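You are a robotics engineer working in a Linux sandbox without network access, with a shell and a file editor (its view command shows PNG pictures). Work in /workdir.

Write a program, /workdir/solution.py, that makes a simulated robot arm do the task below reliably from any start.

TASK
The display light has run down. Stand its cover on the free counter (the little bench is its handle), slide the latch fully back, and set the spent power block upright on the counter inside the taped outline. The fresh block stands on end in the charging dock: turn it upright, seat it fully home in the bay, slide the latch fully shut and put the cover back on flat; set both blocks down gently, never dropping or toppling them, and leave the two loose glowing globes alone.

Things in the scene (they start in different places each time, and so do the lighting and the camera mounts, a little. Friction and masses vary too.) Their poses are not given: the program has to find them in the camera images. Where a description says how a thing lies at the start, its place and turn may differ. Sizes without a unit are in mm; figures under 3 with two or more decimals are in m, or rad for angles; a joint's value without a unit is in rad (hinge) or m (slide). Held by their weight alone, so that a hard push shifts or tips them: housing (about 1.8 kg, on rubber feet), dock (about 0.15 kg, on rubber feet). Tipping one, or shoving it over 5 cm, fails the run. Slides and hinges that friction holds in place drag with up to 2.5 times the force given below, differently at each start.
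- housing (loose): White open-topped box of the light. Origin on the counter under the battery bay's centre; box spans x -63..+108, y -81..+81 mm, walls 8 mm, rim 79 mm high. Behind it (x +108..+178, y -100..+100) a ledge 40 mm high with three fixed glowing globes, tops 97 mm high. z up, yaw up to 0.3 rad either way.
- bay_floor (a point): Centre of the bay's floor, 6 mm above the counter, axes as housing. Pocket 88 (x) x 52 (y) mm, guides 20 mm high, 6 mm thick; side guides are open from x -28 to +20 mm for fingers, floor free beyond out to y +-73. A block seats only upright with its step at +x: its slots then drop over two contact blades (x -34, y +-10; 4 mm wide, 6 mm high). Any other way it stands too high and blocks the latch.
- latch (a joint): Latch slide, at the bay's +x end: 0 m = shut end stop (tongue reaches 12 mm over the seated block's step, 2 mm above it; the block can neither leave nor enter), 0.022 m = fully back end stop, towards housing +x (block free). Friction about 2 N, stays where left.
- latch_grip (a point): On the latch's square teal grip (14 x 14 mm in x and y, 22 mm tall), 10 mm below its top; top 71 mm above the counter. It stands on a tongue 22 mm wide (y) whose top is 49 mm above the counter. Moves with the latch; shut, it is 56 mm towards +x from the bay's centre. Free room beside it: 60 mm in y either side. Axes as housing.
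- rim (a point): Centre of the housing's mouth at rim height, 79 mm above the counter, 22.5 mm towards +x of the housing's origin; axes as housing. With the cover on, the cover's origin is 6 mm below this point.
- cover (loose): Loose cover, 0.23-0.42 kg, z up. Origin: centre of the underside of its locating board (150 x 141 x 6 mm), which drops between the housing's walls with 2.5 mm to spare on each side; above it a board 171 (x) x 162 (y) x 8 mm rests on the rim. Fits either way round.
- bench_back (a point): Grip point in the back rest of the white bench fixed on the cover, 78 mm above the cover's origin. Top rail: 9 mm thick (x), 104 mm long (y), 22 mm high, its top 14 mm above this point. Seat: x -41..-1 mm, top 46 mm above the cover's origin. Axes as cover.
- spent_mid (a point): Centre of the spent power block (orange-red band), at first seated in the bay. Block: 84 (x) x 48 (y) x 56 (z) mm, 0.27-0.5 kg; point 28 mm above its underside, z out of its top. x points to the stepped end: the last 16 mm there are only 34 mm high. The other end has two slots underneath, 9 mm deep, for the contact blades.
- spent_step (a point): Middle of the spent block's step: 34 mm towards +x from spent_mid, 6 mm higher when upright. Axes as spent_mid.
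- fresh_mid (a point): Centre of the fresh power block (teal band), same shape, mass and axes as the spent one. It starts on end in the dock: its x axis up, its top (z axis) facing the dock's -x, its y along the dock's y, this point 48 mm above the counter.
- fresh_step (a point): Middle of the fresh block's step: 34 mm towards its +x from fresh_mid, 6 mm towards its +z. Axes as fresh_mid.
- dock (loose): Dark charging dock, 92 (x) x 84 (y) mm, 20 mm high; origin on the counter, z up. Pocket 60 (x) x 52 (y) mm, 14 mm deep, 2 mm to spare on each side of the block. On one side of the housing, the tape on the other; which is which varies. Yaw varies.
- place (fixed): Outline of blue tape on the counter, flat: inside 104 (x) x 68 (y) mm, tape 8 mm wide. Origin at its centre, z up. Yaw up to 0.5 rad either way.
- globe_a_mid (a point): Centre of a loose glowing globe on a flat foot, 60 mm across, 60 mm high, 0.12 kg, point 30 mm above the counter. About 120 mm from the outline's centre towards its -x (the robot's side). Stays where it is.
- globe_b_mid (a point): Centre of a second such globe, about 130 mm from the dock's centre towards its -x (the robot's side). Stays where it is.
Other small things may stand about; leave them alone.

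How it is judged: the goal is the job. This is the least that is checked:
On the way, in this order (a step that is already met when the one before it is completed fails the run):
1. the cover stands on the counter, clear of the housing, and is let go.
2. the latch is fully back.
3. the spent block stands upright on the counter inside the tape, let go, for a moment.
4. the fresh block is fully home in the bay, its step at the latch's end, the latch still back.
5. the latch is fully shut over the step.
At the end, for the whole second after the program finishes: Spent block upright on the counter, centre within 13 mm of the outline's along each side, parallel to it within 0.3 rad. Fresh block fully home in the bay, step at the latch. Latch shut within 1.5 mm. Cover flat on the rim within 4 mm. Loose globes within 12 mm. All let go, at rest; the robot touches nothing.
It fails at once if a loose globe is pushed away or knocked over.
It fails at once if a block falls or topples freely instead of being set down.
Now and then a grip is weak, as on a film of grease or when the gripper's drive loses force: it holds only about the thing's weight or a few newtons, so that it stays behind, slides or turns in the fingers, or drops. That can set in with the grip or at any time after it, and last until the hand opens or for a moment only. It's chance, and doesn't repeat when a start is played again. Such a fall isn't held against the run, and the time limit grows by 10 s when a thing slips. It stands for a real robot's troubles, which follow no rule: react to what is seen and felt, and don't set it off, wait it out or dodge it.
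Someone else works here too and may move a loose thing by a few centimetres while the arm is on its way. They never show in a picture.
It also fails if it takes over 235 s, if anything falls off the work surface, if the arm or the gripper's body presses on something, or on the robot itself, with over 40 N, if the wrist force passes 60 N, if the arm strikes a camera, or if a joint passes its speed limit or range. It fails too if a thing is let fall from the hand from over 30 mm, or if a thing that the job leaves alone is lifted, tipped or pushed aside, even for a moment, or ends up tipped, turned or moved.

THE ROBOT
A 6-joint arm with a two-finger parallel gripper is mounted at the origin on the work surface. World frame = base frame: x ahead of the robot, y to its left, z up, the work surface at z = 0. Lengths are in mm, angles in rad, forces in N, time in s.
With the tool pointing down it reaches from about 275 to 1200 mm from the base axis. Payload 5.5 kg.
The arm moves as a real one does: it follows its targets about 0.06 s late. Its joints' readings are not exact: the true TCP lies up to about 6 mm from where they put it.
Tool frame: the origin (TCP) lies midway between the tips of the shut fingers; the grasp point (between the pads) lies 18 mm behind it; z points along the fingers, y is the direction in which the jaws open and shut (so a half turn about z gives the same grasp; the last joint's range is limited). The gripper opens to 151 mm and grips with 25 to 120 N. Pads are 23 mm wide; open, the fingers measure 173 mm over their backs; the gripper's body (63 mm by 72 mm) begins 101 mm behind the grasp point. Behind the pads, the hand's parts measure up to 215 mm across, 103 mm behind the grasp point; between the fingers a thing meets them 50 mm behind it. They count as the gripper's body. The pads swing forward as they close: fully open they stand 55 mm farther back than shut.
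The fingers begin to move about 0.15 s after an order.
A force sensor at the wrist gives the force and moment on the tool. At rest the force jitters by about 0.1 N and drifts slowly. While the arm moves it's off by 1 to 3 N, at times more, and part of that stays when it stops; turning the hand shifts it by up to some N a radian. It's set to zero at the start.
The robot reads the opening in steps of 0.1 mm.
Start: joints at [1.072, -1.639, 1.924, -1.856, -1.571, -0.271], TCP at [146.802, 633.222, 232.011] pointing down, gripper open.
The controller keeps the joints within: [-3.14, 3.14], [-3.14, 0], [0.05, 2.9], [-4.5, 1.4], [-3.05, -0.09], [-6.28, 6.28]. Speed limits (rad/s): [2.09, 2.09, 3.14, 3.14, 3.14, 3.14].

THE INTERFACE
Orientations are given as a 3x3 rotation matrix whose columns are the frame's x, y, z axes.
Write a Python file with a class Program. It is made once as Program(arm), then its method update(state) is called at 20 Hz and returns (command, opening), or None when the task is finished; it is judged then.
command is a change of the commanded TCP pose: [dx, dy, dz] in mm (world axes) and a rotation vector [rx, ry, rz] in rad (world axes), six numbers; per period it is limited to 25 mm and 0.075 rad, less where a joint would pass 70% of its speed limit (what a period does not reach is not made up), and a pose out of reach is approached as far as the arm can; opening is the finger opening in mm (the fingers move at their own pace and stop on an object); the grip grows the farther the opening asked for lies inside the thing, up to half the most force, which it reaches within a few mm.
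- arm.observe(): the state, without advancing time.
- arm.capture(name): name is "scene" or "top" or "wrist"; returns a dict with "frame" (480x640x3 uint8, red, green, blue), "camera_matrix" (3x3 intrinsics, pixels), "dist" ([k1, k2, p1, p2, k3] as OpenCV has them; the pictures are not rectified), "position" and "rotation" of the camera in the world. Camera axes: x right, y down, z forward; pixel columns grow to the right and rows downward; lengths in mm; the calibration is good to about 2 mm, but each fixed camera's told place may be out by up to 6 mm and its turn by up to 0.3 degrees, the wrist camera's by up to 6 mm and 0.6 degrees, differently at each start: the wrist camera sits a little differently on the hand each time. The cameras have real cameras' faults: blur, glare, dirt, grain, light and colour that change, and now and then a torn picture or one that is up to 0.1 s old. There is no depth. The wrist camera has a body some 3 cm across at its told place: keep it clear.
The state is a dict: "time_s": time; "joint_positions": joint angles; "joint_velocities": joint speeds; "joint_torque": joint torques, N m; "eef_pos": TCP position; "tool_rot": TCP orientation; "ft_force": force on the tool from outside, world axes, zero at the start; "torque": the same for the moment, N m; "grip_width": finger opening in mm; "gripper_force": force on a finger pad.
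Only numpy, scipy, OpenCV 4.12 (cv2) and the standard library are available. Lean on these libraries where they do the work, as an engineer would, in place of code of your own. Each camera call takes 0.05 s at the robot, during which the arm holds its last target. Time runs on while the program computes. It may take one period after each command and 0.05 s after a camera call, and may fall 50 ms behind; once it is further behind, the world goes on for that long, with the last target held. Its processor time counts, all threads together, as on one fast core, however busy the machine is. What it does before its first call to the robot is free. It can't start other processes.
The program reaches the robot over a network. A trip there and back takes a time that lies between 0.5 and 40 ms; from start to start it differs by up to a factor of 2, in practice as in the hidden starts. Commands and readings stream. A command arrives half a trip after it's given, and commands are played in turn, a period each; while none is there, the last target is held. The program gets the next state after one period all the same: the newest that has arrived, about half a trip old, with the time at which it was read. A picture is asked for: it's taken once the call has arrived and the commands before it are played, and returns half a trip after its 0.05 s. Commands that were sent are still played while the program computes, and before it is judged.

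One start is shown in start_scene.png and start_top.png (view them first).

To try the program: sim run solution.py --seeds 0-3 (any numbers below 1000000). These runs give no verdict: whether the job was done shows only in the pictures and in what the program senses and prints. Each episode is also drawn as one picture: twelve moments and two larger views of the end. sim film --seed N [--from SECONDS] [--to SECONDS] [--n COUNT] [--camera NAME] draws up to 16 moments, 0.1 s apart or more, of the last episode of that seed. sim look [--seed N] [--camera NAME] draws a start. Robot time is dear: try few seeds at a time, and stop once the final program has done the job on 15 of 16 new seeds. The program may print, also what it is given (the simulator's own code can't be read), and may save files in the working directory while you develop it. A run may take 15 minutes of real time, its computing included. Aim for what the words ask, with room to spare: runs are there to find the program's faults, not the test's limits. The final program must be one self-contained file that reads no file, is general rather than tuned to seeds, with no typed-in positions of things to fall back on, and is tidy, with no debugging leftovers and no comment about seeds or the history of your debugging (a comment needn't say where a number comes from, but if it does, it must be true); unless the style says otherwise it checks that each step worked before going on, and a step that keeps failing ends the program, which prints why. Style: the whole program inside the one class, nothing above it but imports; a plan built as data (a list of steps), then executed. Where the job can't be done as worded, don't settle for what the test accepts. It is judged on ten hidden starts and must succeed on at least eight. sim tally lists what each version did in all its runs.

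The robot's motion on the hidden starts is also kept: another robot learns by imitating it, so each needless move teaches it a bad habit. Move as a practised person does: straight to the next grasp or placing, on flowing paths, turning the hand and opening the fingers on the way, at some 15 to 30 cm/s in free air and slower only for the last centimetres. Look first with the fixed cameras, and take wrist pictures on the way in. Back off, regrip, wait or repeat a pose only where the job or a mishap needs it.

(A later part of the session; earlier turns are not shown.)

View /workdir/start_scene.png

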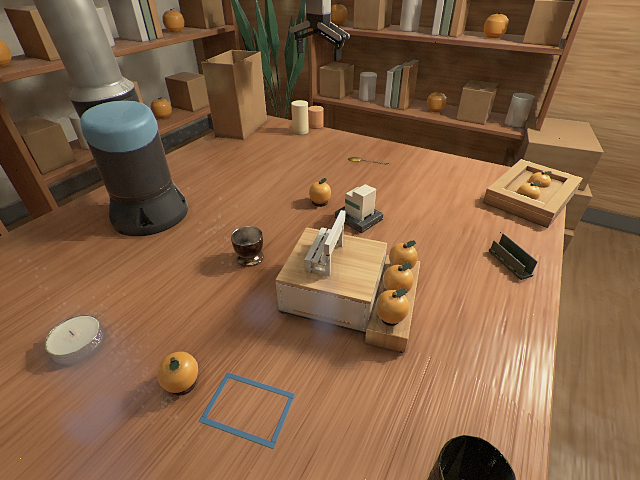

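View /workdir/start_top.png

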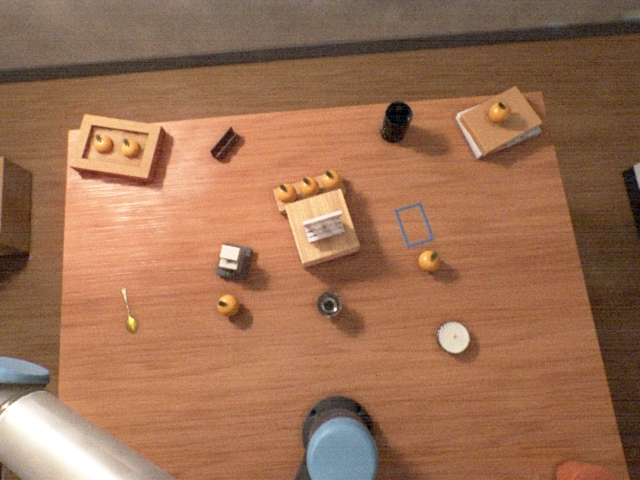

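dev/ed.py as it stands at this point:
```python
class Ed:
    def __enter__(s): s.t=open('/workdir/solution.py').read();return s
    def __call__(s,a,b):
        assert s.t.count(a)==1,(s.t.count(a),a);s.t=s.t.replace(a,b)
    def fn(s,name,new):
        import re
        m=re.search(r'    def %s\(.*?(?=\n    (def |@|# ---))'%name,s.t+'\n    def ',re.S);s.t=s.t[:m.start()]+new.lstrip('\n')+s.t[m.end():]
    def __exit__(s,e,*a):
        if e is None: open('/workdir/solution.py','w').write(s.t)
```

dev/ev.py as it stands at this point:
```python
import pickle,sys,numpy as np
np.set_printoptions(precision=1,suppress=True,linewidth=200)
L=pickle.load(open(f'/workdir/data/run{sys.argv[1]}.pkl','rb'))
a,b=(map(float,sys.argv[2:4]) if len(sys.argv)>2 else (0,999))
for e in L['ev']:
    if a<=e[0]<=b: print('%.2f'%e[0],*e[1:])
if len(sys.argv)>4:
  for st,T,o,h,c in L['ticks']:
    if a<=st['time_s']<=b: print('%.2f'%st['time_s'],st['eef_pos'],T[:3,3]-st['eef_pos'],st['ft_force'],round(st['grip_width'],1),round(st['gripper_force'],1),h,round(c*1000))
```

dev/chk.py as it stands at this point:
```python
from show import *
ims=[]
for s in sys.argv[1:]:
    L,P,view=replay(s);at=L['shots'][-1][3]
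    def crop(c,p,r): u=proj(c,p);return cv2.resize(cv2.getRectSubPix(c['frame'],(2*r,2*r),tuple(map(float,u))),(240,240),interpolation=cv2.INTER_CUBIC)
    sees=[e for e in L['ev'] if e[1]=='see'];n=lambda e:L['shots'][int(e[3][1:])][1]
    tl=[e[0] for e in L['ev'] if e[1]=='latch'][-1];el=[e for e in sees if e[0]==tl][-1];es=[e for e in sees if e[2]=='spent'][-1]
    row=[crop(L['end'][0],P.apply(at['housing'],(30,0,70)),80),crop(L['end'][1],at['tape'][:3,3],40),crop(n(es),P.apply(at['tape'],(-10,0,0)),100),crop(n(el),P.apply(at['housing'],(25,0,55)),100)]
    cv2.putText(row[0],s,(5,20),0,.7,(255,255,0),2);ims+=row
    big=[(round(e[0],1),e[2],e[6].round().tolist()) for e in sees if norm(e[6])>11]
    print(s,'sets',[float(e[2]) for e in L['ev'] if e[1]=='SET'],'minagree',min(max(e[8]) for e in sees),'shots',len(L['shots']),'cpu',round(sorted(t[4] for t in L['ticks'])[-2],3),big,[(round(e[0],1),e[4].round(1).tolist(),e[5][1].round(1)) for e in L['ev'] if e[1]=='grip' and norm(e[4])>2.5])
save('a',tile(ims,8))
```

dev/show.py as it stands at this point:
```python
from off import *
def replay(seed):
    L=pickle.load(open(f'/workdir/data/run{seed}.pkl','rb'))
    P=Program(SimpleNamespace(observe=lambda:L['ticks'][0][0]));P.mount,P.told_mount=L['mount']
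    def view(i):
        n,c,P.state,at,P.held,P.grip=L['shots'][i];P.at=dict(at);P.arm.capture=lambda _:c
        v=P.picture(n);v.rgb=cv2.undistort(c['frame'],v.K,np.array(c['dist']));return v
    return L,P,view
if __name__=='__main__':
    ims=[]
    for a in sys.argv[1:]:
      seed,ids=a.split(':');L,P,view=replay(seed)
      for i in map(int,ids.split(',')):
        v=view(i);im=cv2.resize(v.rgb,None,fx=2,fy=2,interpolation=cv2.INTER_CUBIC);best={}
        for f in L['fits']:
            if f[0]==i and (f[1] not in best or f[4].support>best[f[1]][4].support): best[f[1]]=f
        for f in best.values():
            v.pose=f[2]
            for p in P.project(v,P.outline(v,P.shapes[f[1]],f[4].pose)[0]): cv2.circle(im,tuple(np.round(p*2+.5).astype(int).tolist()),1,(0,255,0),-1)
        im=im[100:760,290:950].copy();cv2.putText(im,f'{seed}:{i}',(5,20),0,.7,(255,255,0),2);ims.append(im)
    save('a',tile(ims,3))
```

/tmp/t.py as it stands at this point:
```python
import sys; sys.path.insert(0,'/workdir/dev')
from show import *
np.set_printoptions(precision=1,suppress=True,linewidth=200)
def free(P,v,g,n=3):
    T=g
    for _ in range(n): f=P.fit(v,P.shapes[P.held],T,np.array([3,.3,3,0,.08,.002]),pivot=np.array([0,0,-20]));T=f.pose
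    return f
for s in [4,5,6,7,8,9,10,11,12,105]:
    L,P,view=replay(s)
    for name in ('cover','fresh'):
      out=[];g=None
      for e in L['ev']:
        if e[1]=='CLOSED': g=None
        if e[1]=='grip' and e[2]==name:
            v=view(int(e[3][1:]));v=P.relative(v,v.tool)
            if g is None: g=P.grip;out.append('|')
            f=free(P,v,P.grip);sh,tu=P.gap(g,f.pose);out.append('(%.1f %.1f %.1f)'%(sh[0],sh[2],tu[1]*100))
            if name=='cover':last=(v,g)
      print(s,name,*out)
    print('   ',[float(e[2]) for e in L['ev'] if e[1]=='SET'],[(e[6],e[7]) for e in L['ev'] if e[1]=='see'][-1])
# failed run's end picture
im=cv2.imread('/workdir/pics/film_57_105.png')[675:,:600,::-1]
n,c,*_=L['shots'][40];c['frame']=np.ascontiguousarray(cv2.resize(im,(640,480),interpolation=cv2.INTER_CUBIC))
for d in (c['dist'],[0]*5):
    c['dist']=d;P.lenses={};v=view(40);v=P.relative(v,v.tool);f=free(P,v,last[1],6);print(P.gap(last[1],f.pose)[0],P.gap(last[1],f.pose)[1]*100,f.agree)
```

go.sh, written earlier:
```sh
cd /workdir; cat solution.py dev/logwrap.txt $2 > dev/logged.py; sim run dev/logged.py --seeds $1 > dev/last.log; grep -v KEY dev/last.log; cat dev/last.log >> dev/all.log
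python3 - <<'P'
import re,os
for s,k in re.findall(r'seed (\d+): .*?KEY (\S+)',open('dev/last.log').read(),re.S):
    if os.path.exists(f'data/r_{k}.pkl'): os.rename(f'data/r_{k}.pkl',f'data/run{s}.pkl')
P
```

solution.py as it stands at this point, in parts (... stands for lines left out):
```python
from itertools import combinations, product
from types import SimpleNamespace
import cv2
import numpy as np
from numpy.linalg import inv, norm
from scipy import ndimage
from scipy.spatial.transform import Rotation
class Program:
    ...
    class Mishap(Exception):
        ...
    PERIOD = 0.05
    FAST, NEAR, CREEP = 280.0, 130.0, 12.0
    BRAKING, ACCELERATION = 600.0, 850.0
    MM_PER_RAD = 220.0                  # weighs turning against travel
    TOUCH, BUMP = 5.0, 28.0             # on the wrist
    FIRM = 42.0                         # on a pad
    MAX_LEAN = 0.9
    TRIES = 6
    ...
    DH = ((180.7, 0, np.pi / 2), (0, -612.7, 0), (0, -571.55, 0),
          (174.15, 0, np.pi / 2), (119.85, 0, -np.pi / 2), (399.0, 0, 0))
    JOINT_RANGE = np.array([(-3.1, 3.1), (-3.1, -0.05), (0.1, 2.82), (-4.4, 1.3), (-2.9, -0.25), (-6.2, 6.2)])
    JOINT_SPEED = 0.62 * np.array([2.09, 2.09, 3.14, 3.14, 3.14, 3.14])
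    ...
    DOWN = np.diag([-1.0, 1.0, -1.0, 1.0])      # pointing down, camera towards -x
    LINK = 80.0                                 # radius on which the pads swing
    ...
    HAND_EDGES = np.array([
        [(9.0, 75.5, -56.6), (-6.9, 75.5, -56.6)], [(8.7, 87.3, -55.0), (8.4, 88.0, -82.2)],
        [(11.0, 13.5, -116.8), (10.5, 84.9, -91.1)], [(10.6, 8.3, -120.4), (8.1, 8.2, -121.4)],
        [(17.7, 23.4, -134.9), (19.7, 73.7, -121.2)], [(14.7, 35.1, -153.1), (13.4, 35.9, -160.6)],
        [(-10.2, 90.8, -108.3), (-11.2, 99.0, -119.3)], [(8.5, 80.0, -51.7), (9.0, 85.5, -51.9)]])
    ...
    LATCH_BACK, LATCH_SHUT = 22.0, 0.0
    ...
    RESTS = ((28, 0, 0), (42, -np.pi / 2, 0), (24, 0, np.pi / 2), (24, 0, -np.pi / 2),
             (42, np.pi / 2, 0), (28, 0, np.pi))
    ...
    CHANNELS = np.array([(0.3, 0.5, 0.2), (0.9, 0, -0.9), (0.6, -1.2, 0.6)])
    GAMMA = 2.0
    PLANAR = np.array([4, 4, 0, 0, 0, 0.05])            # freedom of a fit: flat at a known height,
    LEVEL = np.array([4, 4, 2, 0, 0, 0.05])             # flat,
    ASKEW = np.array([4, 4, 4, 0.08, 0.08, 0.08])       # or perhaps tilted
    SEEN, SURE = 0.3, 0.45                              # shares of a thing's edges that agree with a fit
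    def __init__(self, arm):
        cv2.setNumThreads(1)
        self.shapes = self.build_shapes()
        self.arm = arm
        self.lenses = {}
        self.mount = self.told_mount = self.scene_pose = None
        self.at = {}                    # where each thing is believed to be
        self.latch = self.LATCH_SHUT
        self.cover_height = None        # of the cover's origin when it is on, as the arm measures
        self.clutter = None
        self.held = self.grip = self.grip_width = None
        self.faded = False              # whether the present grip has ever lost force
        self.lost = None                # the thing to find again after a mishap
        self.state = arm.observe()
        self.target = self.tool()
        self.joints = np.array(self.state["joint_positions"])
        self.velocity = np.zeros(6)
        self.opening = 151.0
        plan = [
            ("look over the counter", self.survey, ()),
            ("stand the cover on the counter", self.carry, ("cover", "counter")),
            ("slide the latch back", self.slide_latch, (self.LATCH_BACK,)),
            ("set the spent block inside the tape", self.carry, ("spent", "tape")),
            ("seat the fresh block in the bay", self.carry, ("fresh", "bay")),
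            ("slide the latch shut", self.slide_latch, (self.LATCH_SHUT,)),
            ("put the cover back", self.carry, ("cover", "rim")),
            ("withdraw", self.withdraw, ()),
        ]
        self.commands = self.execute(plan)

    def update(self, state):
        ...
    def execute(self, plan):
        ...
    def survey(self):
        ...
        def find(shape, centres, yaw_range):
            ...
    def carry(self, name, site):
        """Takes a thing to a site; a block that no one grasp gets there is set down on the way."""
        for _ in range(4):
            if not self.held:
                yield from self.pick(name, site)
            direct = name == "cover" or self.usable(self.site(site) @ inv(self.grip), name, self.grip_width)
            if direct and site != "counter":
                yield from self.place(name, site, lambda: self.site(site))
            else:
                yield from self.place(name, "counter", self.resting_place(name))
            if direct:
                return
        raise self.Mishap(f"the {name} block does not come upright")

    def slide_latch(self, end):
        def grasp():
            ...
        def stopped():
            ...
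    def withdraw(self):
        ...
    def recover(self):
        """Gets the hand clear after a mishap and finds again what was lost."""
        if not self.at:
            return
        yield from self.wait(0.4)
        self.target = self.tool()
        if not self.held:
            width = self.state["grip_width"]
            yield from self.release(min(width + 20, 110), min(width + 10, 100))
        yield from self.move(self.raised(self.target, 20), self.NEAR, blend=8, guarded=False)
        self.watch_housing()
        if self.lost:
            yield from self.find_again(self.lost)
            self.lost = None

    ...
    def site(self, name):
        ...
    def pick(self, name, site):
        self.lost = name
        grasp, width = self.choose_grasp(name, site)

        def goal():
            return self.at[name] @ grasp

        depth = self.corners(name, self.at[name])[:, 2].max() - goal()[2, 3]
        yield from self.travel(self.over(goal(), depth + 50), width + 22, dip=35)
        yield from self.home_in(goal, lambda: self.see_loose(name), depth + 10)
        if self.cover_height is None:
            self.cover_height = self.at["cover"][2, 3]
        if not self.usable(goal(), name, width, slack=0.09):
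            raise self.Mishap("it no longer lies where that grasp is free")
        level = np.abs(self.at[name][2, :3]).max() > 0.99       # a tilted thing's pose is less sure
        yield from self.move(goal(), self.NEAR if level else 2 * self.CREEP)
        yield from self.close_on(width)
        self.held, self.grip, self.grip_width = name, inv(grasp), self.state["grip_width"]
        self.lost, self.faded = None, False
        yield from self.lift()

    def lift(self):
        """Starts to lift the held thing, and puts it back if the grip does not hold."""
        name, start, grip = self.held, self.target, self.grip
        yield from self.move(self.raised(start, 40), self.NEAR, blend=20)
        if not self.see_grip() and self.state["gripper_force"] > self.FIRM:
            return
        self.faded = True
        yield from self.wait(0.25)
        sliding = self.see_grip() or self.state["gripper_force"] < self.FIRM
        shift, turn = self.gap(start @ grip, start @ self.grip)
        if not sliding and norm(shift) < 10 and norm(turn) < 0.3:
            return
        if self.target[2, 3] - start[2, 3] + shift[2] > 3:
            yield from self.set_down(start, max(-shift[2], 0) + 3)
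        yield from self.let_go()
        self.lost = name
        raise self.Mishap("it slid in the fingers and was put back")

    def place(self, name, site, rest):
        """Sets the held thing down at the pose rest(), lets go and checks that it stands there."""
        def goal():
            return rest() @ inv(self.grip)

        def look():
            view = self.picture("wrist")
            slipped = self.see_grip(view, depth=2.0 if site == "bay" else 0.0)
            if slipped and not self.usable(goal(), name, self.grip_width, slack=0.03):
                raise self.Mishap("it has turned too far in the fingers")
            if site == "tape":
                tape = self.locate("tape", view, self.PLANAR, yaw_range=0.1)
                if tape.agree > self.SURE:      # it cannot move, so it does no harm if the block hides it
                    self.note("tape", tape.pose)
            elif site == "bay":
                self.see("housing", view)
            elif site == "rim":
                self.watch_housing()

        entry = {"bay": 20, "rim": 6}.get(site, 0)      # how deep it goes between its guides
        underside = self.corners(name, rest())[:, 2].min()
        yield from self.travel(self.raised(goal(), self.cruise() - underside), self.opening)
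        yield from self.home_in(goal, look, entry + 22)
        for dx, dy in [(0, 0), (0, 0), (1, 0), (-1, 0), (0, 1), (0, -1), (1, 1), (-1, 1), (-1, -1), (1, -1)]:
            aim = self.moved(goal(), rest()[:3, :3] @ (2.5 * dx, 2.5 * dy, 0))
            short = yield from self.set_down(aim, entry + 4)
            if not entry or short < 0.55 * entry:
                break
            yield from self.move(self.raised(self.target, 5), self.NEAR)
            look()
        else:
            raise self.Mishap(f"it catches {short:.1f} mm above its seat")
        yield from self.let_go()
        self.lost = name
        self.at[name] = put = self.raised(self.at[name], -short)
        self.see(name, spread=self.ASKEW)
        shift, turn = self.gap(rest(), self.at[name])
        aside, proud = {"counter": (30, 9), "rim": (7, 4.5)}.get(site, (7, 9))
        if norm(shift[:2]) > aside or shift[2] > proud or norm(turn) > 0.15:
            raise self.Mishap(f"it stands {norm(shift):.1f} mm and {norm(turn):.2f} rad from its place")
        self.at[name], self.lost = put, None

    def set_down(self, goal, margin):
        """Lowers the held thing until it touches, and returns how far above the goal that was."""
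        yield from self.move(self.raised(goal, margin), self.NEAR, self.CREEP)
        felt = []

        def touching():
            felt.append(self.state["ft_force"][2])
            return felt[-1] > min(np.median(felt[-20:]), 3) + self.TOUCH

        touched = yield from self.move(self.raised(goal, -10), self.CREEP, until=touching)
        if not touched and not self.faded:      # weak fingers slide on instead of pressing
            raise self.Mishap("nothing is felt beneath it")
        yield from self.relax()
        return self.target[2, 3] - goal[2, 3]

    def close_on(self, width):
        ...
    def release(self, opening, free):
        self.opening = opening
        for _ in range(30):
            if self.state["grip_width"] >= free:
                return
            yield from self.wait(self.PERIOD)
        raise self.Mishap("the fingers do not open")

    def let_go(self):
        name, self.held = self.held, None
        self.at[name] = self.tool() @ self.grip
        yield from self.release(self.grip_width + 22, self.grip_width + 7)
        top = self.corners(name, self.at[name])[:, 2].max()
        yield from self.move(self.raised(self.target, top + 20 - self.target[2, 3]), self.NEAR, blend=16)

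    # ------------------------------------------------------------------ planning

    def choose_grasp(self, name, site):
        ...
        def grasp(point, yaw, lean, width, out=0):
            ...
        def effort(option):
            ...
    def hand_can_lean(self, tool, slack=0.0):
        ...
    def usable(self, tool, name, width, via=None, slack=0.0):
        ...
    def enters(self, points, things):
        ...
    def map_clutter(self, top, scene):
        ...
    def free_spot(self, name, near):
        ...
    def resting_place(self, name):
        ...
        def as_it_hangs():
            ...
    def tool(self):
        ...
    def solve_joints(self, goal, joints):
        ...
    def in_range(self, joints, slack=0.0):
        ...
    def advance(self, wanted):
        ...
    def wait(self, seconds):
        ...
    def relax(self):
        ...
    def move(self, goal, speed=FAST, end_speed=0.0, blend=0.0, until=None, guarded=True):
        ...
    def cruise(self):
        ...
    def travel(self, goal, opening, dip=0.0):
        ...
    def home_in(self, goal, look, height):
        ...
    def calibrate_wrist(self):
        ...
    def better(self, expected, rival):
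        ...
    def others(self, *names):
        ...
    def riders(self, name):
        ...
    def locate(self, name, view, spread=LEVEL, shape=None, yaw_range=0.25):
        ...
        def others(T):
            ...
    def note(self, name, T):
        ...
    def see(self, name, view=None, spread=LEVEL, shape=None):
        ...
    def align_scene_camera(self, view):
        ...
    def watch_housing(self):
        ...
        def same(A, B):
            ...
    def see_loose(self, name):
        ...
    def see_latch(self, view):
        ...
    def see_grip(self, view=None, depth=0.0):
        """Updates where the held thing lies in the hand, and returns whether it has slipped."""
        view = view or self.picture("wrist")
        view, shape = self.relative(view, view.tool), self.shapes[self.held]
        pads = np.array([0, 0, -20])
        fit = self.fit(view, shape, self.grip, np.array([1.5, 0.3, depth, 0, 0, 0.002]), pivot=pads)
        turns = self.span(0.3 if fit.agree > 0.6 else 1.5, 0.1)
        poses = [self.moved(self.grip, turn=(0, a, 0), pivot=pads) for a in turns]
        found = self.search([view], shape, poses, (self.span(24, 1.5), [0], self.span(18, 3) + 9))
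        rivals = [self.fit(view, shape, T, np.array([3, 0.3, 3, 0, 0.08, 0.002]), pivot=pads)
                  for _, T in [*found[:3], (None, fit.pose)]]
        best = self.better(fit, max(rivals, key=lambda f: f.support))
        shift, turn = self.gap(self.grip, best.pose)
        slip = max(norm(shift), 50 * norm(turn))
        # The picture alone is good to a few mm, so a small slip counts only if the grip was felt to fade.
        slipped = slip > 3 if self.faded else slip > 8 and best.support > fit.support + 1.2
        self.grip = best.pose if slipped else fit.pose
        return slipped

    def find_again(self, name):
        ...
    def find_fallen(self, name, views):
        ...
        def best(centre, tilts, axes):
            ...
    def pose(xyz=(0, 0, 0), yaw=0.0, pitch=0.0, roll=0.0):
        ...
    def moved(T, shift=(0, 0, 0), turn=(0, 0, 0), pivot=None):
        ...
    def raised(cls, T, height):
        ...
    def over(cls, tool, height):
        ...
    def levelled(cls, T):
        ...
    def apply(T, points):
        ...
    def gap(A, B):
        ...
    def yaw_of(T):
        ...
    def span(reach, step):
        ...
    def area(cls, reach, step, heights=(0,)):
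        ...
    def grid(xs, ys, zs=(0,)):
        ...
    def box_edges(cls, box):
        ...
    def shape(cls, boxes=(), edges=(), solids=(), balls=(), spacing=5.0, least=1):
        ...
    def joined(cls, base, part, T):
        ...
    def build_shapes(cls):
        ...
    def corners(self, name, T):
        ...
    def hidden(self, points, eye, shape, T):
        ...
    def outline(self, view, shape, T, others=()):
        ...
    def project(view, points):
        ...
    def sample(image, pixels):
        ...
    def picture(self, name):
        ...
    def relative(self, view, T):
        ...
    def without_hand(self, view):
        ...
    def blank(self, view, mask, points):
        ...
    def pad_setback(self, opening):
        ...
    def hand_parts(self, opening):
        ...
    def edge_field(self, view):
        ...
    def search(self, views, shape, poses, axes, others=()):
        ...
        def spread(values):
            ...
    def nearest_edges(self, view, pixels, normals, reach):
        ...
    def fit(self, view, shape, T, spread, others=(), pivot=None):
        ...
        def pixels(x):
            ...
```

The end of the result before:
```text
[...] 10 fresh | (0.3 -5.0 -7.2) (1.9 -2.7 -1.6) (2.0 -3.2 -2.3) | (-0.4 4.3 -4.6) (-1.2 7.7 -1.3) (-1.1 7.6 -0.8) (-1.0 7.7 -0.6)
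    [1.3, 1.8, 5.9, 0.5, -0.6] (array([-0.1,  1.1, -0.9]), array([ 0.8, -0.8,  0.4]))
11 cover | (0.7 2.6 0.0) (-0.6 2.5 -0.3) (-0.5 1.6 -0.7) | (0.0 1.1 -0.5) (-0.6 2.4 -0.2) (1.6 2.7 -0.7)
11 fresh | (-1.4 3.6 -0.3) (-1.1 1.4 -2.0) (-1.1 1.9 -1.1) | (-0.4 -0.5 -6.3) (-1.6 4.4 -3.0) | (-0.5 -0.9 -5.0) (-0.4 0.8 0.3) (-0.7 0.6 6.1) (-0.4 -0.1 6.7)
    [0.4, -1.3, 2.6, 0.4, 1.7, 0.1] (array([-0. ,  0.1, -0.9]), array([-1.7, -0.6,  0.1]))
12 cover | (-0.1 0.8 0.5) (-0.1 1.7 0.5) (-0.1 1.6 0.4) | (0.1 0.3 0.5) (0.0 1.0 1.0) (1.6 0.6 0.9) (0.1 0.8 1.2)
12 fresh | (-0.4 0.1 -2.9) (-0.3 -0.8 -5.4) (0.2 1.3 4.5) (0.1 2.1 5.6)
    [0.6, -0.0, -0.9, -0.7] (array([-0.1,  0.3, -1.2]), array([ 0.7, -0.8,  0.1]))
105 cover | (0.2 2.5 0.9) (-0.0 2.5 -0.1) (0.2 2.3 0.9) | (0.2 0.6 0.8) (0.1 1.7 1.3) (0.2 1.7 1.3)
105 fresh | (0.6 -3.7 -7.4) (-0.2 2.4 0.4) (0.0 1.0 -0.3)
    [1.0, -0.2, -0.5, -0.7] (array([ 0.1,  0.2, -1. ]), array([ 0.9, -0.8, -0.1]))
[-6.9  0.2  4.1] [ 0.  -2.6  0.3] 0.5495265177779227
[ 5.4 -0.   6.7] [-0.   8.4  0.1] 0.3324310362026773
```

```bash
cd /workdir/dev && python3 - <<'E'
from ed import Ed
with Ed() as e:
    e('''        for dx, dy in [(0, 0), (0, 0), (1, 0), (-1, 0), (0, 1), (0, -1), (1, 1), (-1, 1), (-1, -1), (1, -1)]:
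            aim = self.moved(goal(), rest()[:3, :3] @ (2.5 * dx, 2.5 * dy, 0))
            short = yield from self.set_down(aim, entry + 4)
            if not entry or short < 0.55 * entry:
                break
            yield from self.move(self.raised(self.target, 5), self.NEAR)
            look()
        else:
            raise self.Mishap(f"it catches {short:.1f} mm above its seat")
''','''        short = yield from (self.seat(goal, look, entry) if entry else self.set_down(goal(), 4))
''')
    e('''                self.watch_housing()

        entry =''','''                self.watch_housing()
            return slipped

        entry =''')
    e('''    def set_down(self''','''    def seat(self, goal, look, entry):
        """Lowers the held thing between its guides, feeling about for them if it catches."""
        felt = {}           # how far above the goal it touched, by sideways offset
        for offset in [(0, 0), (0, 0), (3, 0), (-3, 0), (0, 3), (0, -3), (3, 3), (-3, 3), (-3, -3), (3, -3)]:
            # A touch lower than another by the guides' height is the seat, even after an unseen slip.
            if felt and np.ptp([*felt.values()]) > 0.75 * entry:
                offset = min(felt, key=felt.get)
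            aim = self.moved(goal(), self.at["housing"][:3, :2] @ offset)
            short = felt[offset] = yield from self.set_down(aim, max([entry, *felt.values()]) + 4)
            if short < max(0.47 * entry, max(felt.values()) - 0.75 * entry):
                return short
            yield from self.move(self.raised(self.target, 7), self.NEAR)
            if look():
                felt.clear()
        self.regrip = True
        raise self.Mishap(f"it catches {short:.1f} mm above its seat")

    def set_down(self''')
    e('''            direct = name == "cover" or self.usable(self.site(site) @ inv(self.grip), name, self.grip_width)
''','''            direct = not self.regrip and (
                name == "cover" or self.usable(self.site(site) @ inv(self.grip), name, self.grip_width))
''')
    e('''"""Takes a thing to a site; a block that no one grasp gets there is set down on the way."""''','''"""Takes a thing to a site, setting it down on the way if the present grasp cannot get it there."""''')
    e('''        self.lost, self.faded = None, False
''','''        self.lost, self.faded, self.regrip = None, False, False
''')
    e('''        self.lost = None                # the''','''        self.regrip = False             # whether the present grip has failed to seat the thing
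        self.lost = None                # the''')
    e('''        slipped = slip > 3 if self.faded else slip > 8 and best.support > fit.support + 1.2
''','''        plain = slip > (4 if self.held == "cover" else 8) and best.support > fit.support + 1.2
        slipped = plain or (self.faded and slip > 3)
''')
open('inj4.txt','w').write('''
Base2=Program
class Program(Base2):
    blind=False;done=set()
    def see_grip(s,*a,**k): return False if s.blind else super().see_grip(*a,**k)
    def seat(s,goal,look,entry):
        first=s.held not in s.done;s.done.add(s.held);A=s.at['tape'][1,3]>0
        if s.held=='cover' and first:
            s.blind=True;s.grip=s.moved(s.grip,(0,0,-4) if s.id==KEY105 else (0,-12,0))
        try: return (yield from super().seat(goal,look,entry))
        finally: s.blind=False
'''.replace('KEY105',repr(__import__('re').search(r'KEY (\S+)',open('last.log').read())[1])))
E
sed -i "s/time_s'\]>70/time_s']>110/" logwrap.txt; sh go.sh 105,104 dev/inj4.txt; for s in 105 104; do python3 ev.py $s 33 99| grep -E 'SET|see' | cut -c1-150; done; python3 chk.py 105 104
```

View /workdir/pics/a.png

```text
seed 105: ran (48.68 s, 0.47 s of it while the program computed)
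  peaks (forces smoothed over 0.04 s; joint_speed as a share of its limit): {'wrist_N': 26.25, 'joint_speed': 0.6}
  printed:
    Done after 47.2 s.
seed 104: stopped at 62.48 s: the program stopped with an error, or used up its computing time (62.48 s, 0.46 s of it while the program computed)
  peaks (forces smoothed over 0.04 s; joint_speed as a share of its limit): {'wrist_N': 26.7, 'joint_speed': 0.62}
  printed:
    Traceback (most recent call last):
      File "/workdir/dev/logged.py", line 1097, in update
        _pk.dump(s.L,open('/workdir/data/r_%s.pkl'%s.id,'wb'))
        ~~~~~~~~^^^^^^^^^^^^^^^^^^^^^^^^^^^^^^^^^^^^^^^^^^^^^^
    OSError: [Errno 27] File too large
    44.2 s, put the cover back: it catches 12.0 mm above its seat
    48.4 s, put the cover back: nothing is felt beneath it
    51.9 s, put the cover back: nothing is felt beneath it
    55.4 s, put the cover back: nothing is felt beneath it
    58.8 s, put the cover back: nothing is felt beneath it
    62.3 s, put the cover back: nothing is felt beneath it
    Giving up: could not put the cover back in 6 tries.
seed 104 drawn, picture: /workdir/pics/film_60_104.png
seed 105 drawn, picture: /workdir/pics/film_60_105.png
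2 run
33.32 see housing #37 [537.3   0.6   4.6] d [-0.4 -0.2 -0.3] [ 0.   0.  -0.1] [0.77, 0.77, 0.77] v 128
34.93 see cover #38 [675.2 237.1   5. ] d [ 0.1  2.1 -0.2] [ 0.  0. -0.] [0.7, 0.72, 0.72] v 171
35.35 see cover #39 [675. 237.   5.] d [-0.2 -0.1  0. ] [-0. -0.  0.] [0.74, 0.74, 0.73] v 84
39.46 SET 3.8 [-9.9  2.6 16.2]
40.43 SET 3.8 [-12.    3.2  19.4]
41.31 SET 4.9 [-17.1   2.   13.3]
42.33 SET 3.9 [-8.4  2.2 13.5]
43.29 SET 3.9 [-8.5  2.3 13.6]
44.26 SET 4.7 [-4.8 12.7 10.5]
44.88 SET 9.0 [-10.1  -0.7  12.8]
46.15 SET 3.8 [-10.1   2.2  16.8]
46.75 see cover #59 [560.3   1.   77.5] d [ 0.5  0.2 -0.6] [-0.8 -1.1 -0.1] [0.79, 0.79, 0.83] v 130
105 sets [1.0, -0.2, 18.8, 19.7, 19.9, -1.1, 3.8, 3.8, 4.9, 3.9, 3.9, 4.7, 9.0, 3.8] minagree 0.61 shots 63 cpu 0.34 [(3.5, 'housing', [-4.0, -10.0, 3.0])] [(27.2, [-0.3, -0.0, 8.6], np.float64(12.9))]
Traceback (most recent call last):
  File "/workdir/dev/ev.py", line 3, in <module>
    L=pickle.load(open(f'/workdir/data/run{sys.argv[1]}.pkl','rb'))
_pickle.UnpicklingError: pickle data was truncated
Traceback (most recent call last):
  File "/workdir/dev/chk.py", line 4, in <module>
    L,P,view=replay(s);at=L['shots'][-1][3]
             ~~~~~~^^^
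  File "/workdir/dev/show.py", line 3, in replay
    L=pickle.load(open(f'/workdir/data/run{seed}.pkl','rb'))
_pickle.UnpicklingError: pickle data was truncated
```

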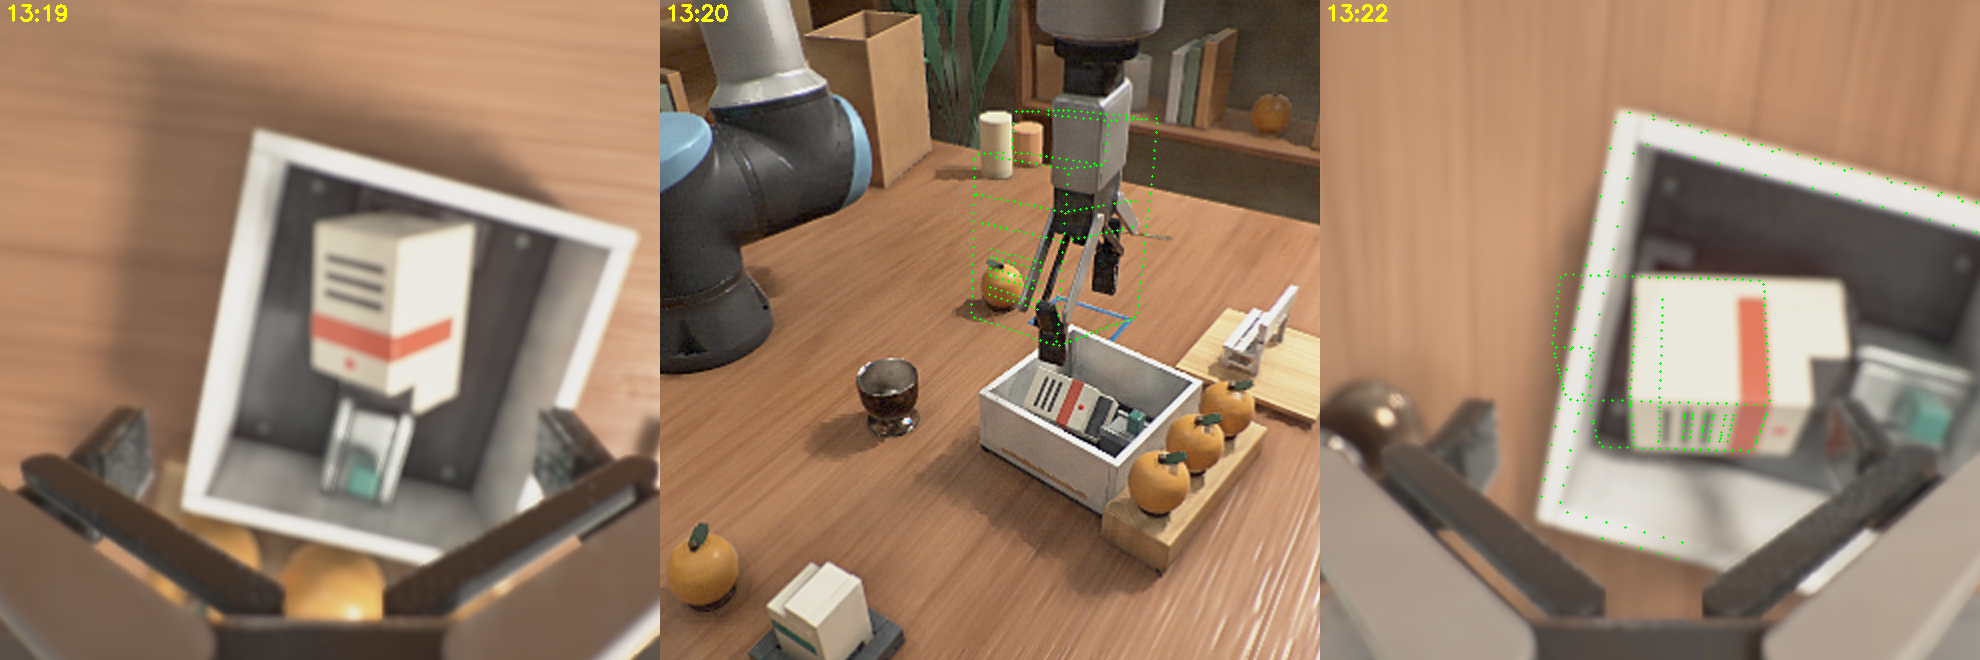

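```bash
cd /workdir/dev && python3 - <<'E'
from ed import Ed
with Ed() as e:
    e('self.raised(goal, -10), self.CREEP','self.raised(goal, -25), self.CREEP')
    e('''        yield from self.let_go()
        self.lost = name
        self.at[name] = put = self.raised(self.at[name], -short)
''','''        yield from self.let_go(short)
        self.lost, put = name, self.at[name]
''')
    e('''    def let_go(self):
        name, self.held = self.held, None
        self.at[name] = self.tool() @ self.grip
''','''    def let_go(self, short=0.0):
        """Opens the fingers and rises clear of the thing, which touched down short mm early."""
        name, self.held = self.held, None
        self.at[name] = self.raised(self.tool() @ self.grip, -short)
''')
s=open('logwrap.txt').read().replace("            _pk.dump(","            for x in s.L['shots'][4:-45]: x[1]['frame']=None\n            _pk.dump(")
open('logwrap.txt','w').write(s)
E
sed -i 's/(0,-12,0)/(12,0,0)/' inj4.txt; sh go.sh 104 dev/inj4.txt; python3 ev.py 104 33 99| grep -E 'SET|see' | cut -c1-150; python3 ev.py 105 21 31 | cut -c1-150; python3 chk.py 105 104
```

```text
seed 104: ran (60.34 s, 1.08 s of it while the program computed)
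  peaks (forces smoothed over 0.04 s; joint_speed as a share of its limit): {'wrist_N': 26.65, 'joint_speed': 0.62}
  printed:
    5.6 s, stand the cover on the counter: it slipped out of the fingers
    48.3 s, put the cover back: it catches 6.3 mm above its seat
    Done after 58.9 s.
seed 104 drawn, picture: /workdir/pics/film_61_104.png
1 run
34.48 see housing #35 [530.6 -42.8   4. ] d [-0.6  0.1  0.5] [ 0.  0. -0.] [0.84, 0.84, 0.84] v 128
35.99 see cover #36 [680.2 189.9   3.7] d [ 0.  -0.1 -1.6] [ 0.   0.  -0.1] [0.87, 0.87, 0.87] v 188
36.45 see cover #37 [679.9 189.7   3.5] d [-0.3 -0.1 -0.2] [ 0.   0.  -0.1] [0.84, 0.84, 0.84] v 59
40.42 SET 6.2 [-4.3  8.4 10.6]
41.24 SET 6.2 [-3.7  8.8 10.1]
42.07 SET 6.3 [-10.5   5.6  17.8]
42.93 SET 6.2 [-4.   9.1 10.8]
43.80 SET 6.0 [-3.5  8.2 10.8]
44.67 SET 6.4 [-3.2  7.   7.5]
45.54 SET 6.3 [-11.3   6.   19.3]
46.41 SET 6.2 [-2.3  6.6  8. ]
47.27 SET 6.2 [-3.2  7.4  9.2]
48.15 SET 6.3 [-11.3   5.5  18.9]
51.88 SET -0.3 [-1.7 -2.6  6. ]
52.48 see cover #67 [685.4 194.4   3.3] d [-0.1 -0.2 -0.5] [ 0.2 -0.7 -0.1] [0.87, 0.87, 0.87] v 128
52.69 see cover #68 [685.2 194.5   3.2] d [-0.4 -0.2 -0.5] [-0.  -0.  -0.1] [0.84, 0.84, 0.84] v 152
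53.25 see cover #69 [685.3 194.6   3.2] d [ 0.2  0.  -0. ] [-0.   0.  -0.1] [0.85, 0.85, 0.85] v 75
57.81 SET 0.3 [-12.7   4.8  20.4]
58.41 see cover #76 [552.7 -47.8  75.4] d [-0.   0.3 -0.7] [ 1.  -1.3  0.1] [0.86, 0.86, 0.88] v 130
21.99 CLOSED 46.782 61 [-3.   0.8  4.9]
22.24 grip fresh #27 [0.2 0.1 0. ] [0. 0. 0.] [0.64, 0.75, 0.74, 0.52, 0.76]
24.01 grip fresh #28 [ 1.4  0.1 -0.2] [ 0. -0.  0.] [0.76, 0.95, 0.91, 0.94, 0.94]
24.01 see housing #28 [538.1   0.3   4.5] d [ 0.3  0.1 -0.8] [0.  0.  0.2] [0.69, 0.69, 0.67] v 185
24.57 grip fresh #29 [ 0.4  0.  -1.5] [0. 0. 0.] [0.75, 0.94, 0.91, 0.9, 0.89]
24.57 see housing #29 [537.6   0.6   3.5] d [-0.5  0.4 -1. ] [0. 0. 0.] [0.68, 0.68, 0.71] v 82
25.39 relax [522.3   0.4  50.7] [3.7 0.4 2. ]
25.44 SET 18.8 [3.4 0.1 0.9]
25.59 grip fresh #30 [ 0.4  0.  -1.8] [ 0. -0.  0.] [0.73, 0.96, 0.91, 0.92, 0.92]
25.59 see housing #30 [537.3   0.6   3.4] d [-0.3 -0.1 -0.1] [0.  0.  0.1] [0.69, 0.69, 0.69] v 33
26.21 relax [520.8   0.2  50. ] [ 3.4 -0.   1.6]
26.26 SET 19.7 [4.5 0.3 1.3]
26.41 grip fresh #31 [ 0.3  0.  -1.4] [-0. -0.  0.] [0.69, 0.97, 0.96, 0.92, 0.91]
26.41 see housing #31 [537.3   0.5   3.4] d [-0.  -0.1 -0. ] [0. 0. 0.] [0.7, 0.7, 0.7] v 33
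27.02 relax [522.8   0.2  49. ] [3.2 0.2 1.2]
27.07 SET 19.9 [4.6 0.5 0.8]
27.22 grip fresh #32 [-0.3 -0.   8.6] [ 0.  12.9 -0. ] [0.69, 0.9, 0.96, 0.95, 0.9]
27.22 see housing #32 [537.3   0.6   3.4] d [-0.   0.1 -0. ] [ 0.   0.  -0.1] [0.69, 0.69, 0.69] v 33
29.77 relax [523.6   0.3  32.3] [3.5 0.8 2.1]
29.82 SET -1.1 [5.  1.2 2.6]
30.43 see fresh #33 [535.1   0.2  36.3] d [ 0.4 -0.4 -0.7] [-0.1  1.9 -0.1] [0.9, 0.9, 0.92] v 130
bash: 14211 Segmentation fault         python3 chk.py 105 104
```

```bash
cd /workdir/dev && cat > /tmp/t.py <<'E'
import sys; sys.path.insert(0,'/workdir/dev')
from show import *
for s in [4,5,6,7,8,9,10,11,12,13,105]:
    L,P,view=replay(s);out=[]
    ob=P.better
    def b(f,r):
        sh,tu=P.gap(P.grip,r.pose);out.append('%s(%.1f %.1f)'%(P.held[0],max(norm(sh),50*norm(tu)),r.support-f.support));return ob(f,r)
    P.better=b
    for e in L['ev']:
        if e[1]=='grip' and e[2]!='cover':
            v=view(int(e[3][1:]));P.see_grip(v,2.0 if e[2]=='fresh' and P.at['fresh'][2,2]>.8 else 0)
    print(s,*out)
E
python3 /tmp/t.py
```

```text
4 s(2.1 0.8) s(9.6 1.6) s(1.4 1.6) f(2.2 2.7) f(3.1 -0.1) f(1.3 0.1)
5 s(1.5 2.1) s(1.6 1.6) s(1.9 0.9) f(1.0 0.0) f(3.0 0.2) f(2.2 -1.0)
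6 s(1.8 1.0) s(2.3 0.5) s(1.7 0.5) f(3.1 0.5) f(7.2 -0.6) f(1.8 0.1)
7 s(5.2 1.0) s(2.7 0.1) s(1.2 1.0) f(3.1 -0.0) f(2.8 -0.2) f(0.9 -0.9)
8 s(7.3 4.5) s(7.0 2.7) s(1.1 -0.2) f(3.4 0.1) f(2.3 0.3) f(1.0 -0.1)
9 s(1.8 1.7) s(1.6 0.9) s(0.8 1.0) f(2.9 0.7) f(1.1 -0.0) f(1.3 -0.0) f(1.5 0.1)
10 s(2.3 0.8) s(2.3 0.4) s(2.8 1.1) f(3.5 1.6) f(2.6 2.1) f(2.3 0.8) f(5.3 1.3) f(9.1 4.4) f(1.8 0.2) f(3.1 0.2)
11 s(1.9 -0.2) s(1.5 0.5) s(0.8 0.3) f(2.1 1.2) f(1.2 2.5) f(1.3 1.2) f(6.0 1.1) f(0.8 0.1) f(2.3 -0.5) f(1.5 0.1) f(3.9 1.0) f(3.9 1.6)
12 s(1.9 2.8) s(3.5 1.6) s(1.8 1.0) f(1.4 0.7) f(2.0 0.3) f(2.2 0.6) f(1.9 0.4)
13 s(1.3 1.5)
105 s(1.4 0.7) s(1.6 0.2) s(1.5 0.9) f(3.3 1.5) f(3.7 2.5) f(5.2 2.6) f(3.8 2.8) f(6.3 3.4) f(8.6 3.4)
```

```bash
cd /workdir && awk 'length>120' solution.py; cp solution.py dev/v_final2.py; sim run solution.py --seeds 200-203 | grep -v drawn; sim tally | tail -1
```

```text
seed 200: ran (44.68 s, 1.18 s of it while the program computed)
  peaks (forces smoothed over 0.04 s; joint_speed as a share of its limit): {'wrist_N': 25.88, 'joint_speed': 0.57}
  printed:
    5.5 s, stand the cover on the counter: it slipped out of the fingers
    Done after 43.4 s.
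seed 201: ran (61.13 s, 0.42 s of it while the program computed)
  peaks (forces smoothed over 0.04 s; joint_speed as a share of its limit): {'wrist_N': 25.66, 'joint_speed': 0.62}
  printed:
    37.5 s, seat the fresh block in the bay: it catches 14.2 mm above its seat
    Done after 59.8 s.
seed 202: ran (39.21 s, 0.43 s of it while the program computed)
  peaks (forces smoothed over 0.04 s; joint_speed as a share of its limit): {'wrist_N': 26.36, 'joint_speed': 0.62}
  printed:
    Done after 37.9 s.
seed 203: ran (45.23 s, 0.39 s of it while the program computed)
  peaks (forces smoothed over 0.04 s; joint_speed as a share of its limit): {'wrist_N': 25.87, 'joint_speed': 0.52}
  printed:
    Done after 43.9 s.
4 run
version 27, solution.py as it stands: 4 runs, on seeds 200-203; peak wrist force 26 N, highest fall 1 mm, largest shift of a thing to be left alone 1 mm
```

```bash
cd /workdir && sim film --seed 201 --camera wrist --from 21 --to 54 --n 16; cp $(ls -t pics/part_*_201.png | head -1) pics/a.png;  sim film --seed 201 --camera wrist --from 22 --to 28 --n 4; cp $(ls -t pics/part_*_201.png | head -1) pics/b.png
```

View /workdir/pics/a.png

```text
picture: /workdir/pics/part_3_201.png
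picture: /workdir/pics/part_4_201.png
```

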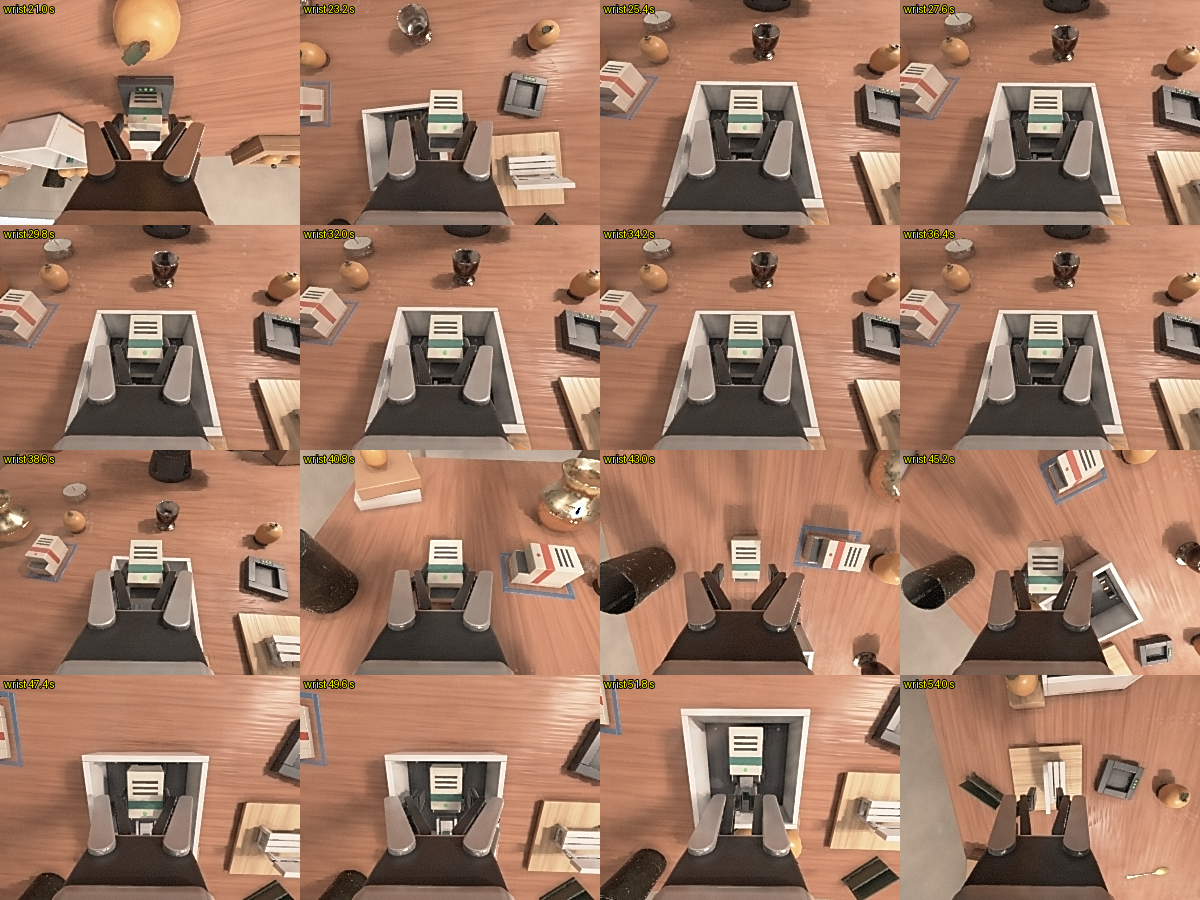

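```bash
cd /workdir && mkdir -p keep && cp pics/film_*_20[0-3].png keep/ && cd dev && sed -i "s/s.L\['shots'\]\[4:-45\]/s.L['shots'][60:]/" logwrap.txt && sh go.sh 201; python3 ev.py 201 18 38 | cut -c1-150
```

```text
seed 201: ran (39.72 s, 0.43 s of it while the program computed)
  peaks (forces smoothed over 0.04 s; joint_speed as a share of its limit): {'wrist_N': 24.68, 'joint_speed': 0.54}
  printed:
    Done after 38.2 s.
seed 201 drawn, picture: /workdir/pics/film_66_201.png
1 run
18.13 see spent #19 [ 504.7 -306.9   34.2] d [ 0.3 -0.2  1.6] [-2.  -2.5  0.2] [0.87, 0.87, 0.86] v 130
20.44 see dock #20 [512.1 239.6   4.8] d [ 3.1 -3.4  0.2] [ 0.   0.  -2.4] [0.85, 0.84, 0.84] v 164
20.44 see fresh #20 [512.2 239.4  52.8] d [ 0.1 -0.2  0. ] [ 0.   0.  -0.6] [0.74, 0.75, 0.73] v 164
20.85 see dock #21 [511.7 239.8   4.9] d [-0.4  0.2  0.1] [ 0.   0.  -0.1] [0.81, 0.81, 0.81] v 79
20.85 see fresh #21 [511.8 239.7  52.9] d [-0.   0.1  0. ] [0.  0.  0.2] [0.74, 0.74, 0.74] v 79
22.01 CLOSED 46.782 60 [-3.5 -1.2  6.7]
22.26 grip fresh #22 [-0.1  0.2  0. ] [0. 0. 0.] [0.8, 0.76, 0.7, 0.74, 0.74]
24.02 grip fresh #23 [-0.4  0.1  1.6] [-0.  0.  0.] [0.95, 0.91, 0.93, 0.89, 0.91]
24.02 see housing #23 [589.2 -37.3   3.8] d [ 0.8 -0.  -0.8] [ 0.   0.  -0.2] [0.98, 0.98, 0.98] v 193
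24.62 grip fresh #24 [-0.1  0.   0.2] [ 0. -0.  0.] [0.95, 0.94, 0.67, 0.89, 0.9]
24.62 see housing #24 [589.  -37.    3.2] d [-0.2  0.3 -0.6] [0.  0.  0.2] [0.93, 0.93, 0.93] v 74
27.08 relax [574.4 -38.   34.7] [0.2 1.6 9.9]
27.13 SET -1.1 [ 0.1  2.4 13.3]
27.73 see fresh #25 [589.8 -37.   36.7] d [ 1.   0.  -0.4] [-0.7 -0.8 -1.2] [0.97, 0.97, 0.97] v 130
28.64 see housing #26 [588.9 -36.6   4.3] d [-0.   0.4  1.1] [0.  0.  0.1] [0.8, 0.8, 0.81] v 152
28.80 see housing #27 [588.8 -36.7   4.6] d [-0.1 -0.   0.3] [ 0.  0. -0.] [0.81, 0.81, 0.81] v 113
28.80 latch 22.0
29.61 CLOSED 9.492 61 [-5.2  0.7 11.6]
30.26 relax [644.5 -34.2  59.2] [ 7.1 -0.1  1.4]
30.72 see housing #29 [588.5 -36.8   5. ] d [-0.4 -0.1  0.4] [ 0.  0. -0.] [0.79, 0.79, 0.79] v 128
30.72 latch 0.0
30.72 scene #29 [-0.2  0.7 -1. ] [ 0.   0.  -0.1] 0.84
32.27 see cover #30 [690.  237.9   4.1] d [-0.2  2.9 -0.5] [0. 0. 0.] [0.85, 0.85, 0.85] v 201
32.68 see cover #31 [689.6 237.5   4.4] d [-0.4 -0.4  0.2] [0.  0.  0.1] [0.9, 0.9, 0.9] v 87
33.65 CLOSED 6.215 61 [-1.2 -0.2  6.3]
33.90 grip cover #32 [ 0.2 -0.1  0. ] [0. 0. 0.] [0.84, 0.84, 0.77, 0.73, 0.84]
35.47 grip cover #33 [-0.   0.1  6.8] [-0.   0.9  0. ] [0.49, 0.86, 0.84, 0.68, 0.86]
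35.47 scene #34 [0.1 0.1 0. ] [ 0.   0.  -0.1] 0.81
35.84 grip cover #35 [-0.2  0.   0. ] [-0.  0.  0.] [0.85, 0.85, 0.81, 0.77, 0.85]
35.84 scene #36 [ 0.1 -0.1  0. ] [0. 0. 0.] 0.81
37.17 relax [610.8 -36.1 145.4] [-3.2  5.4  6.2]
37.22 SET -0.7 [-3.7  7.1  8.6]
37.77 see cover #37 [611.3 -35.3  76.7] d [ 0.4 -0.1 -0.4] [-0.2 -1.1 -0.2] [0.84, 0.84, 0.85] v 130
```

```bash
cd /workdir && sim film --seed 201 --camera wrist --from 22 --to 28 --n 4; python3 - <<'E'
import cv2,numpy as np,glob,os
new=cv2.imread(max(glob.glob('pics/part_*_201.png'),key=os.path.getmtime));old=cv2.imread('pics/part_4_201.png');o2=cv2.imread('pics/part_3_201.png')
print(new.shape,old.shape)
def c(im,i,n):
    w=im.shape[1]//n;h=w*3//4;x,y=i%n*w,i//n*h
    return cv2.resize(im[y+int(.33*h):y+int(.73*h),x+int(.34*w):x+int(.64*w)],(450,450),interpolation=cv2.INTER_CUBIC)
n=2 if new.shape[0]>400 else 4
cv2.imwrite('pics/a.png',np.vstack([np.hstack([c(old,0,n),c(old,1,n),c(old,2,n),c(o2,7,4)]),np.hstack([c(new,i,n) for i in range(4)])]))
E
```

View /workdir/pics/a.png

```text
picture: /workdir/pics/part_5_201.png
(900, 1200, 3) (900, 1200, 3)
```

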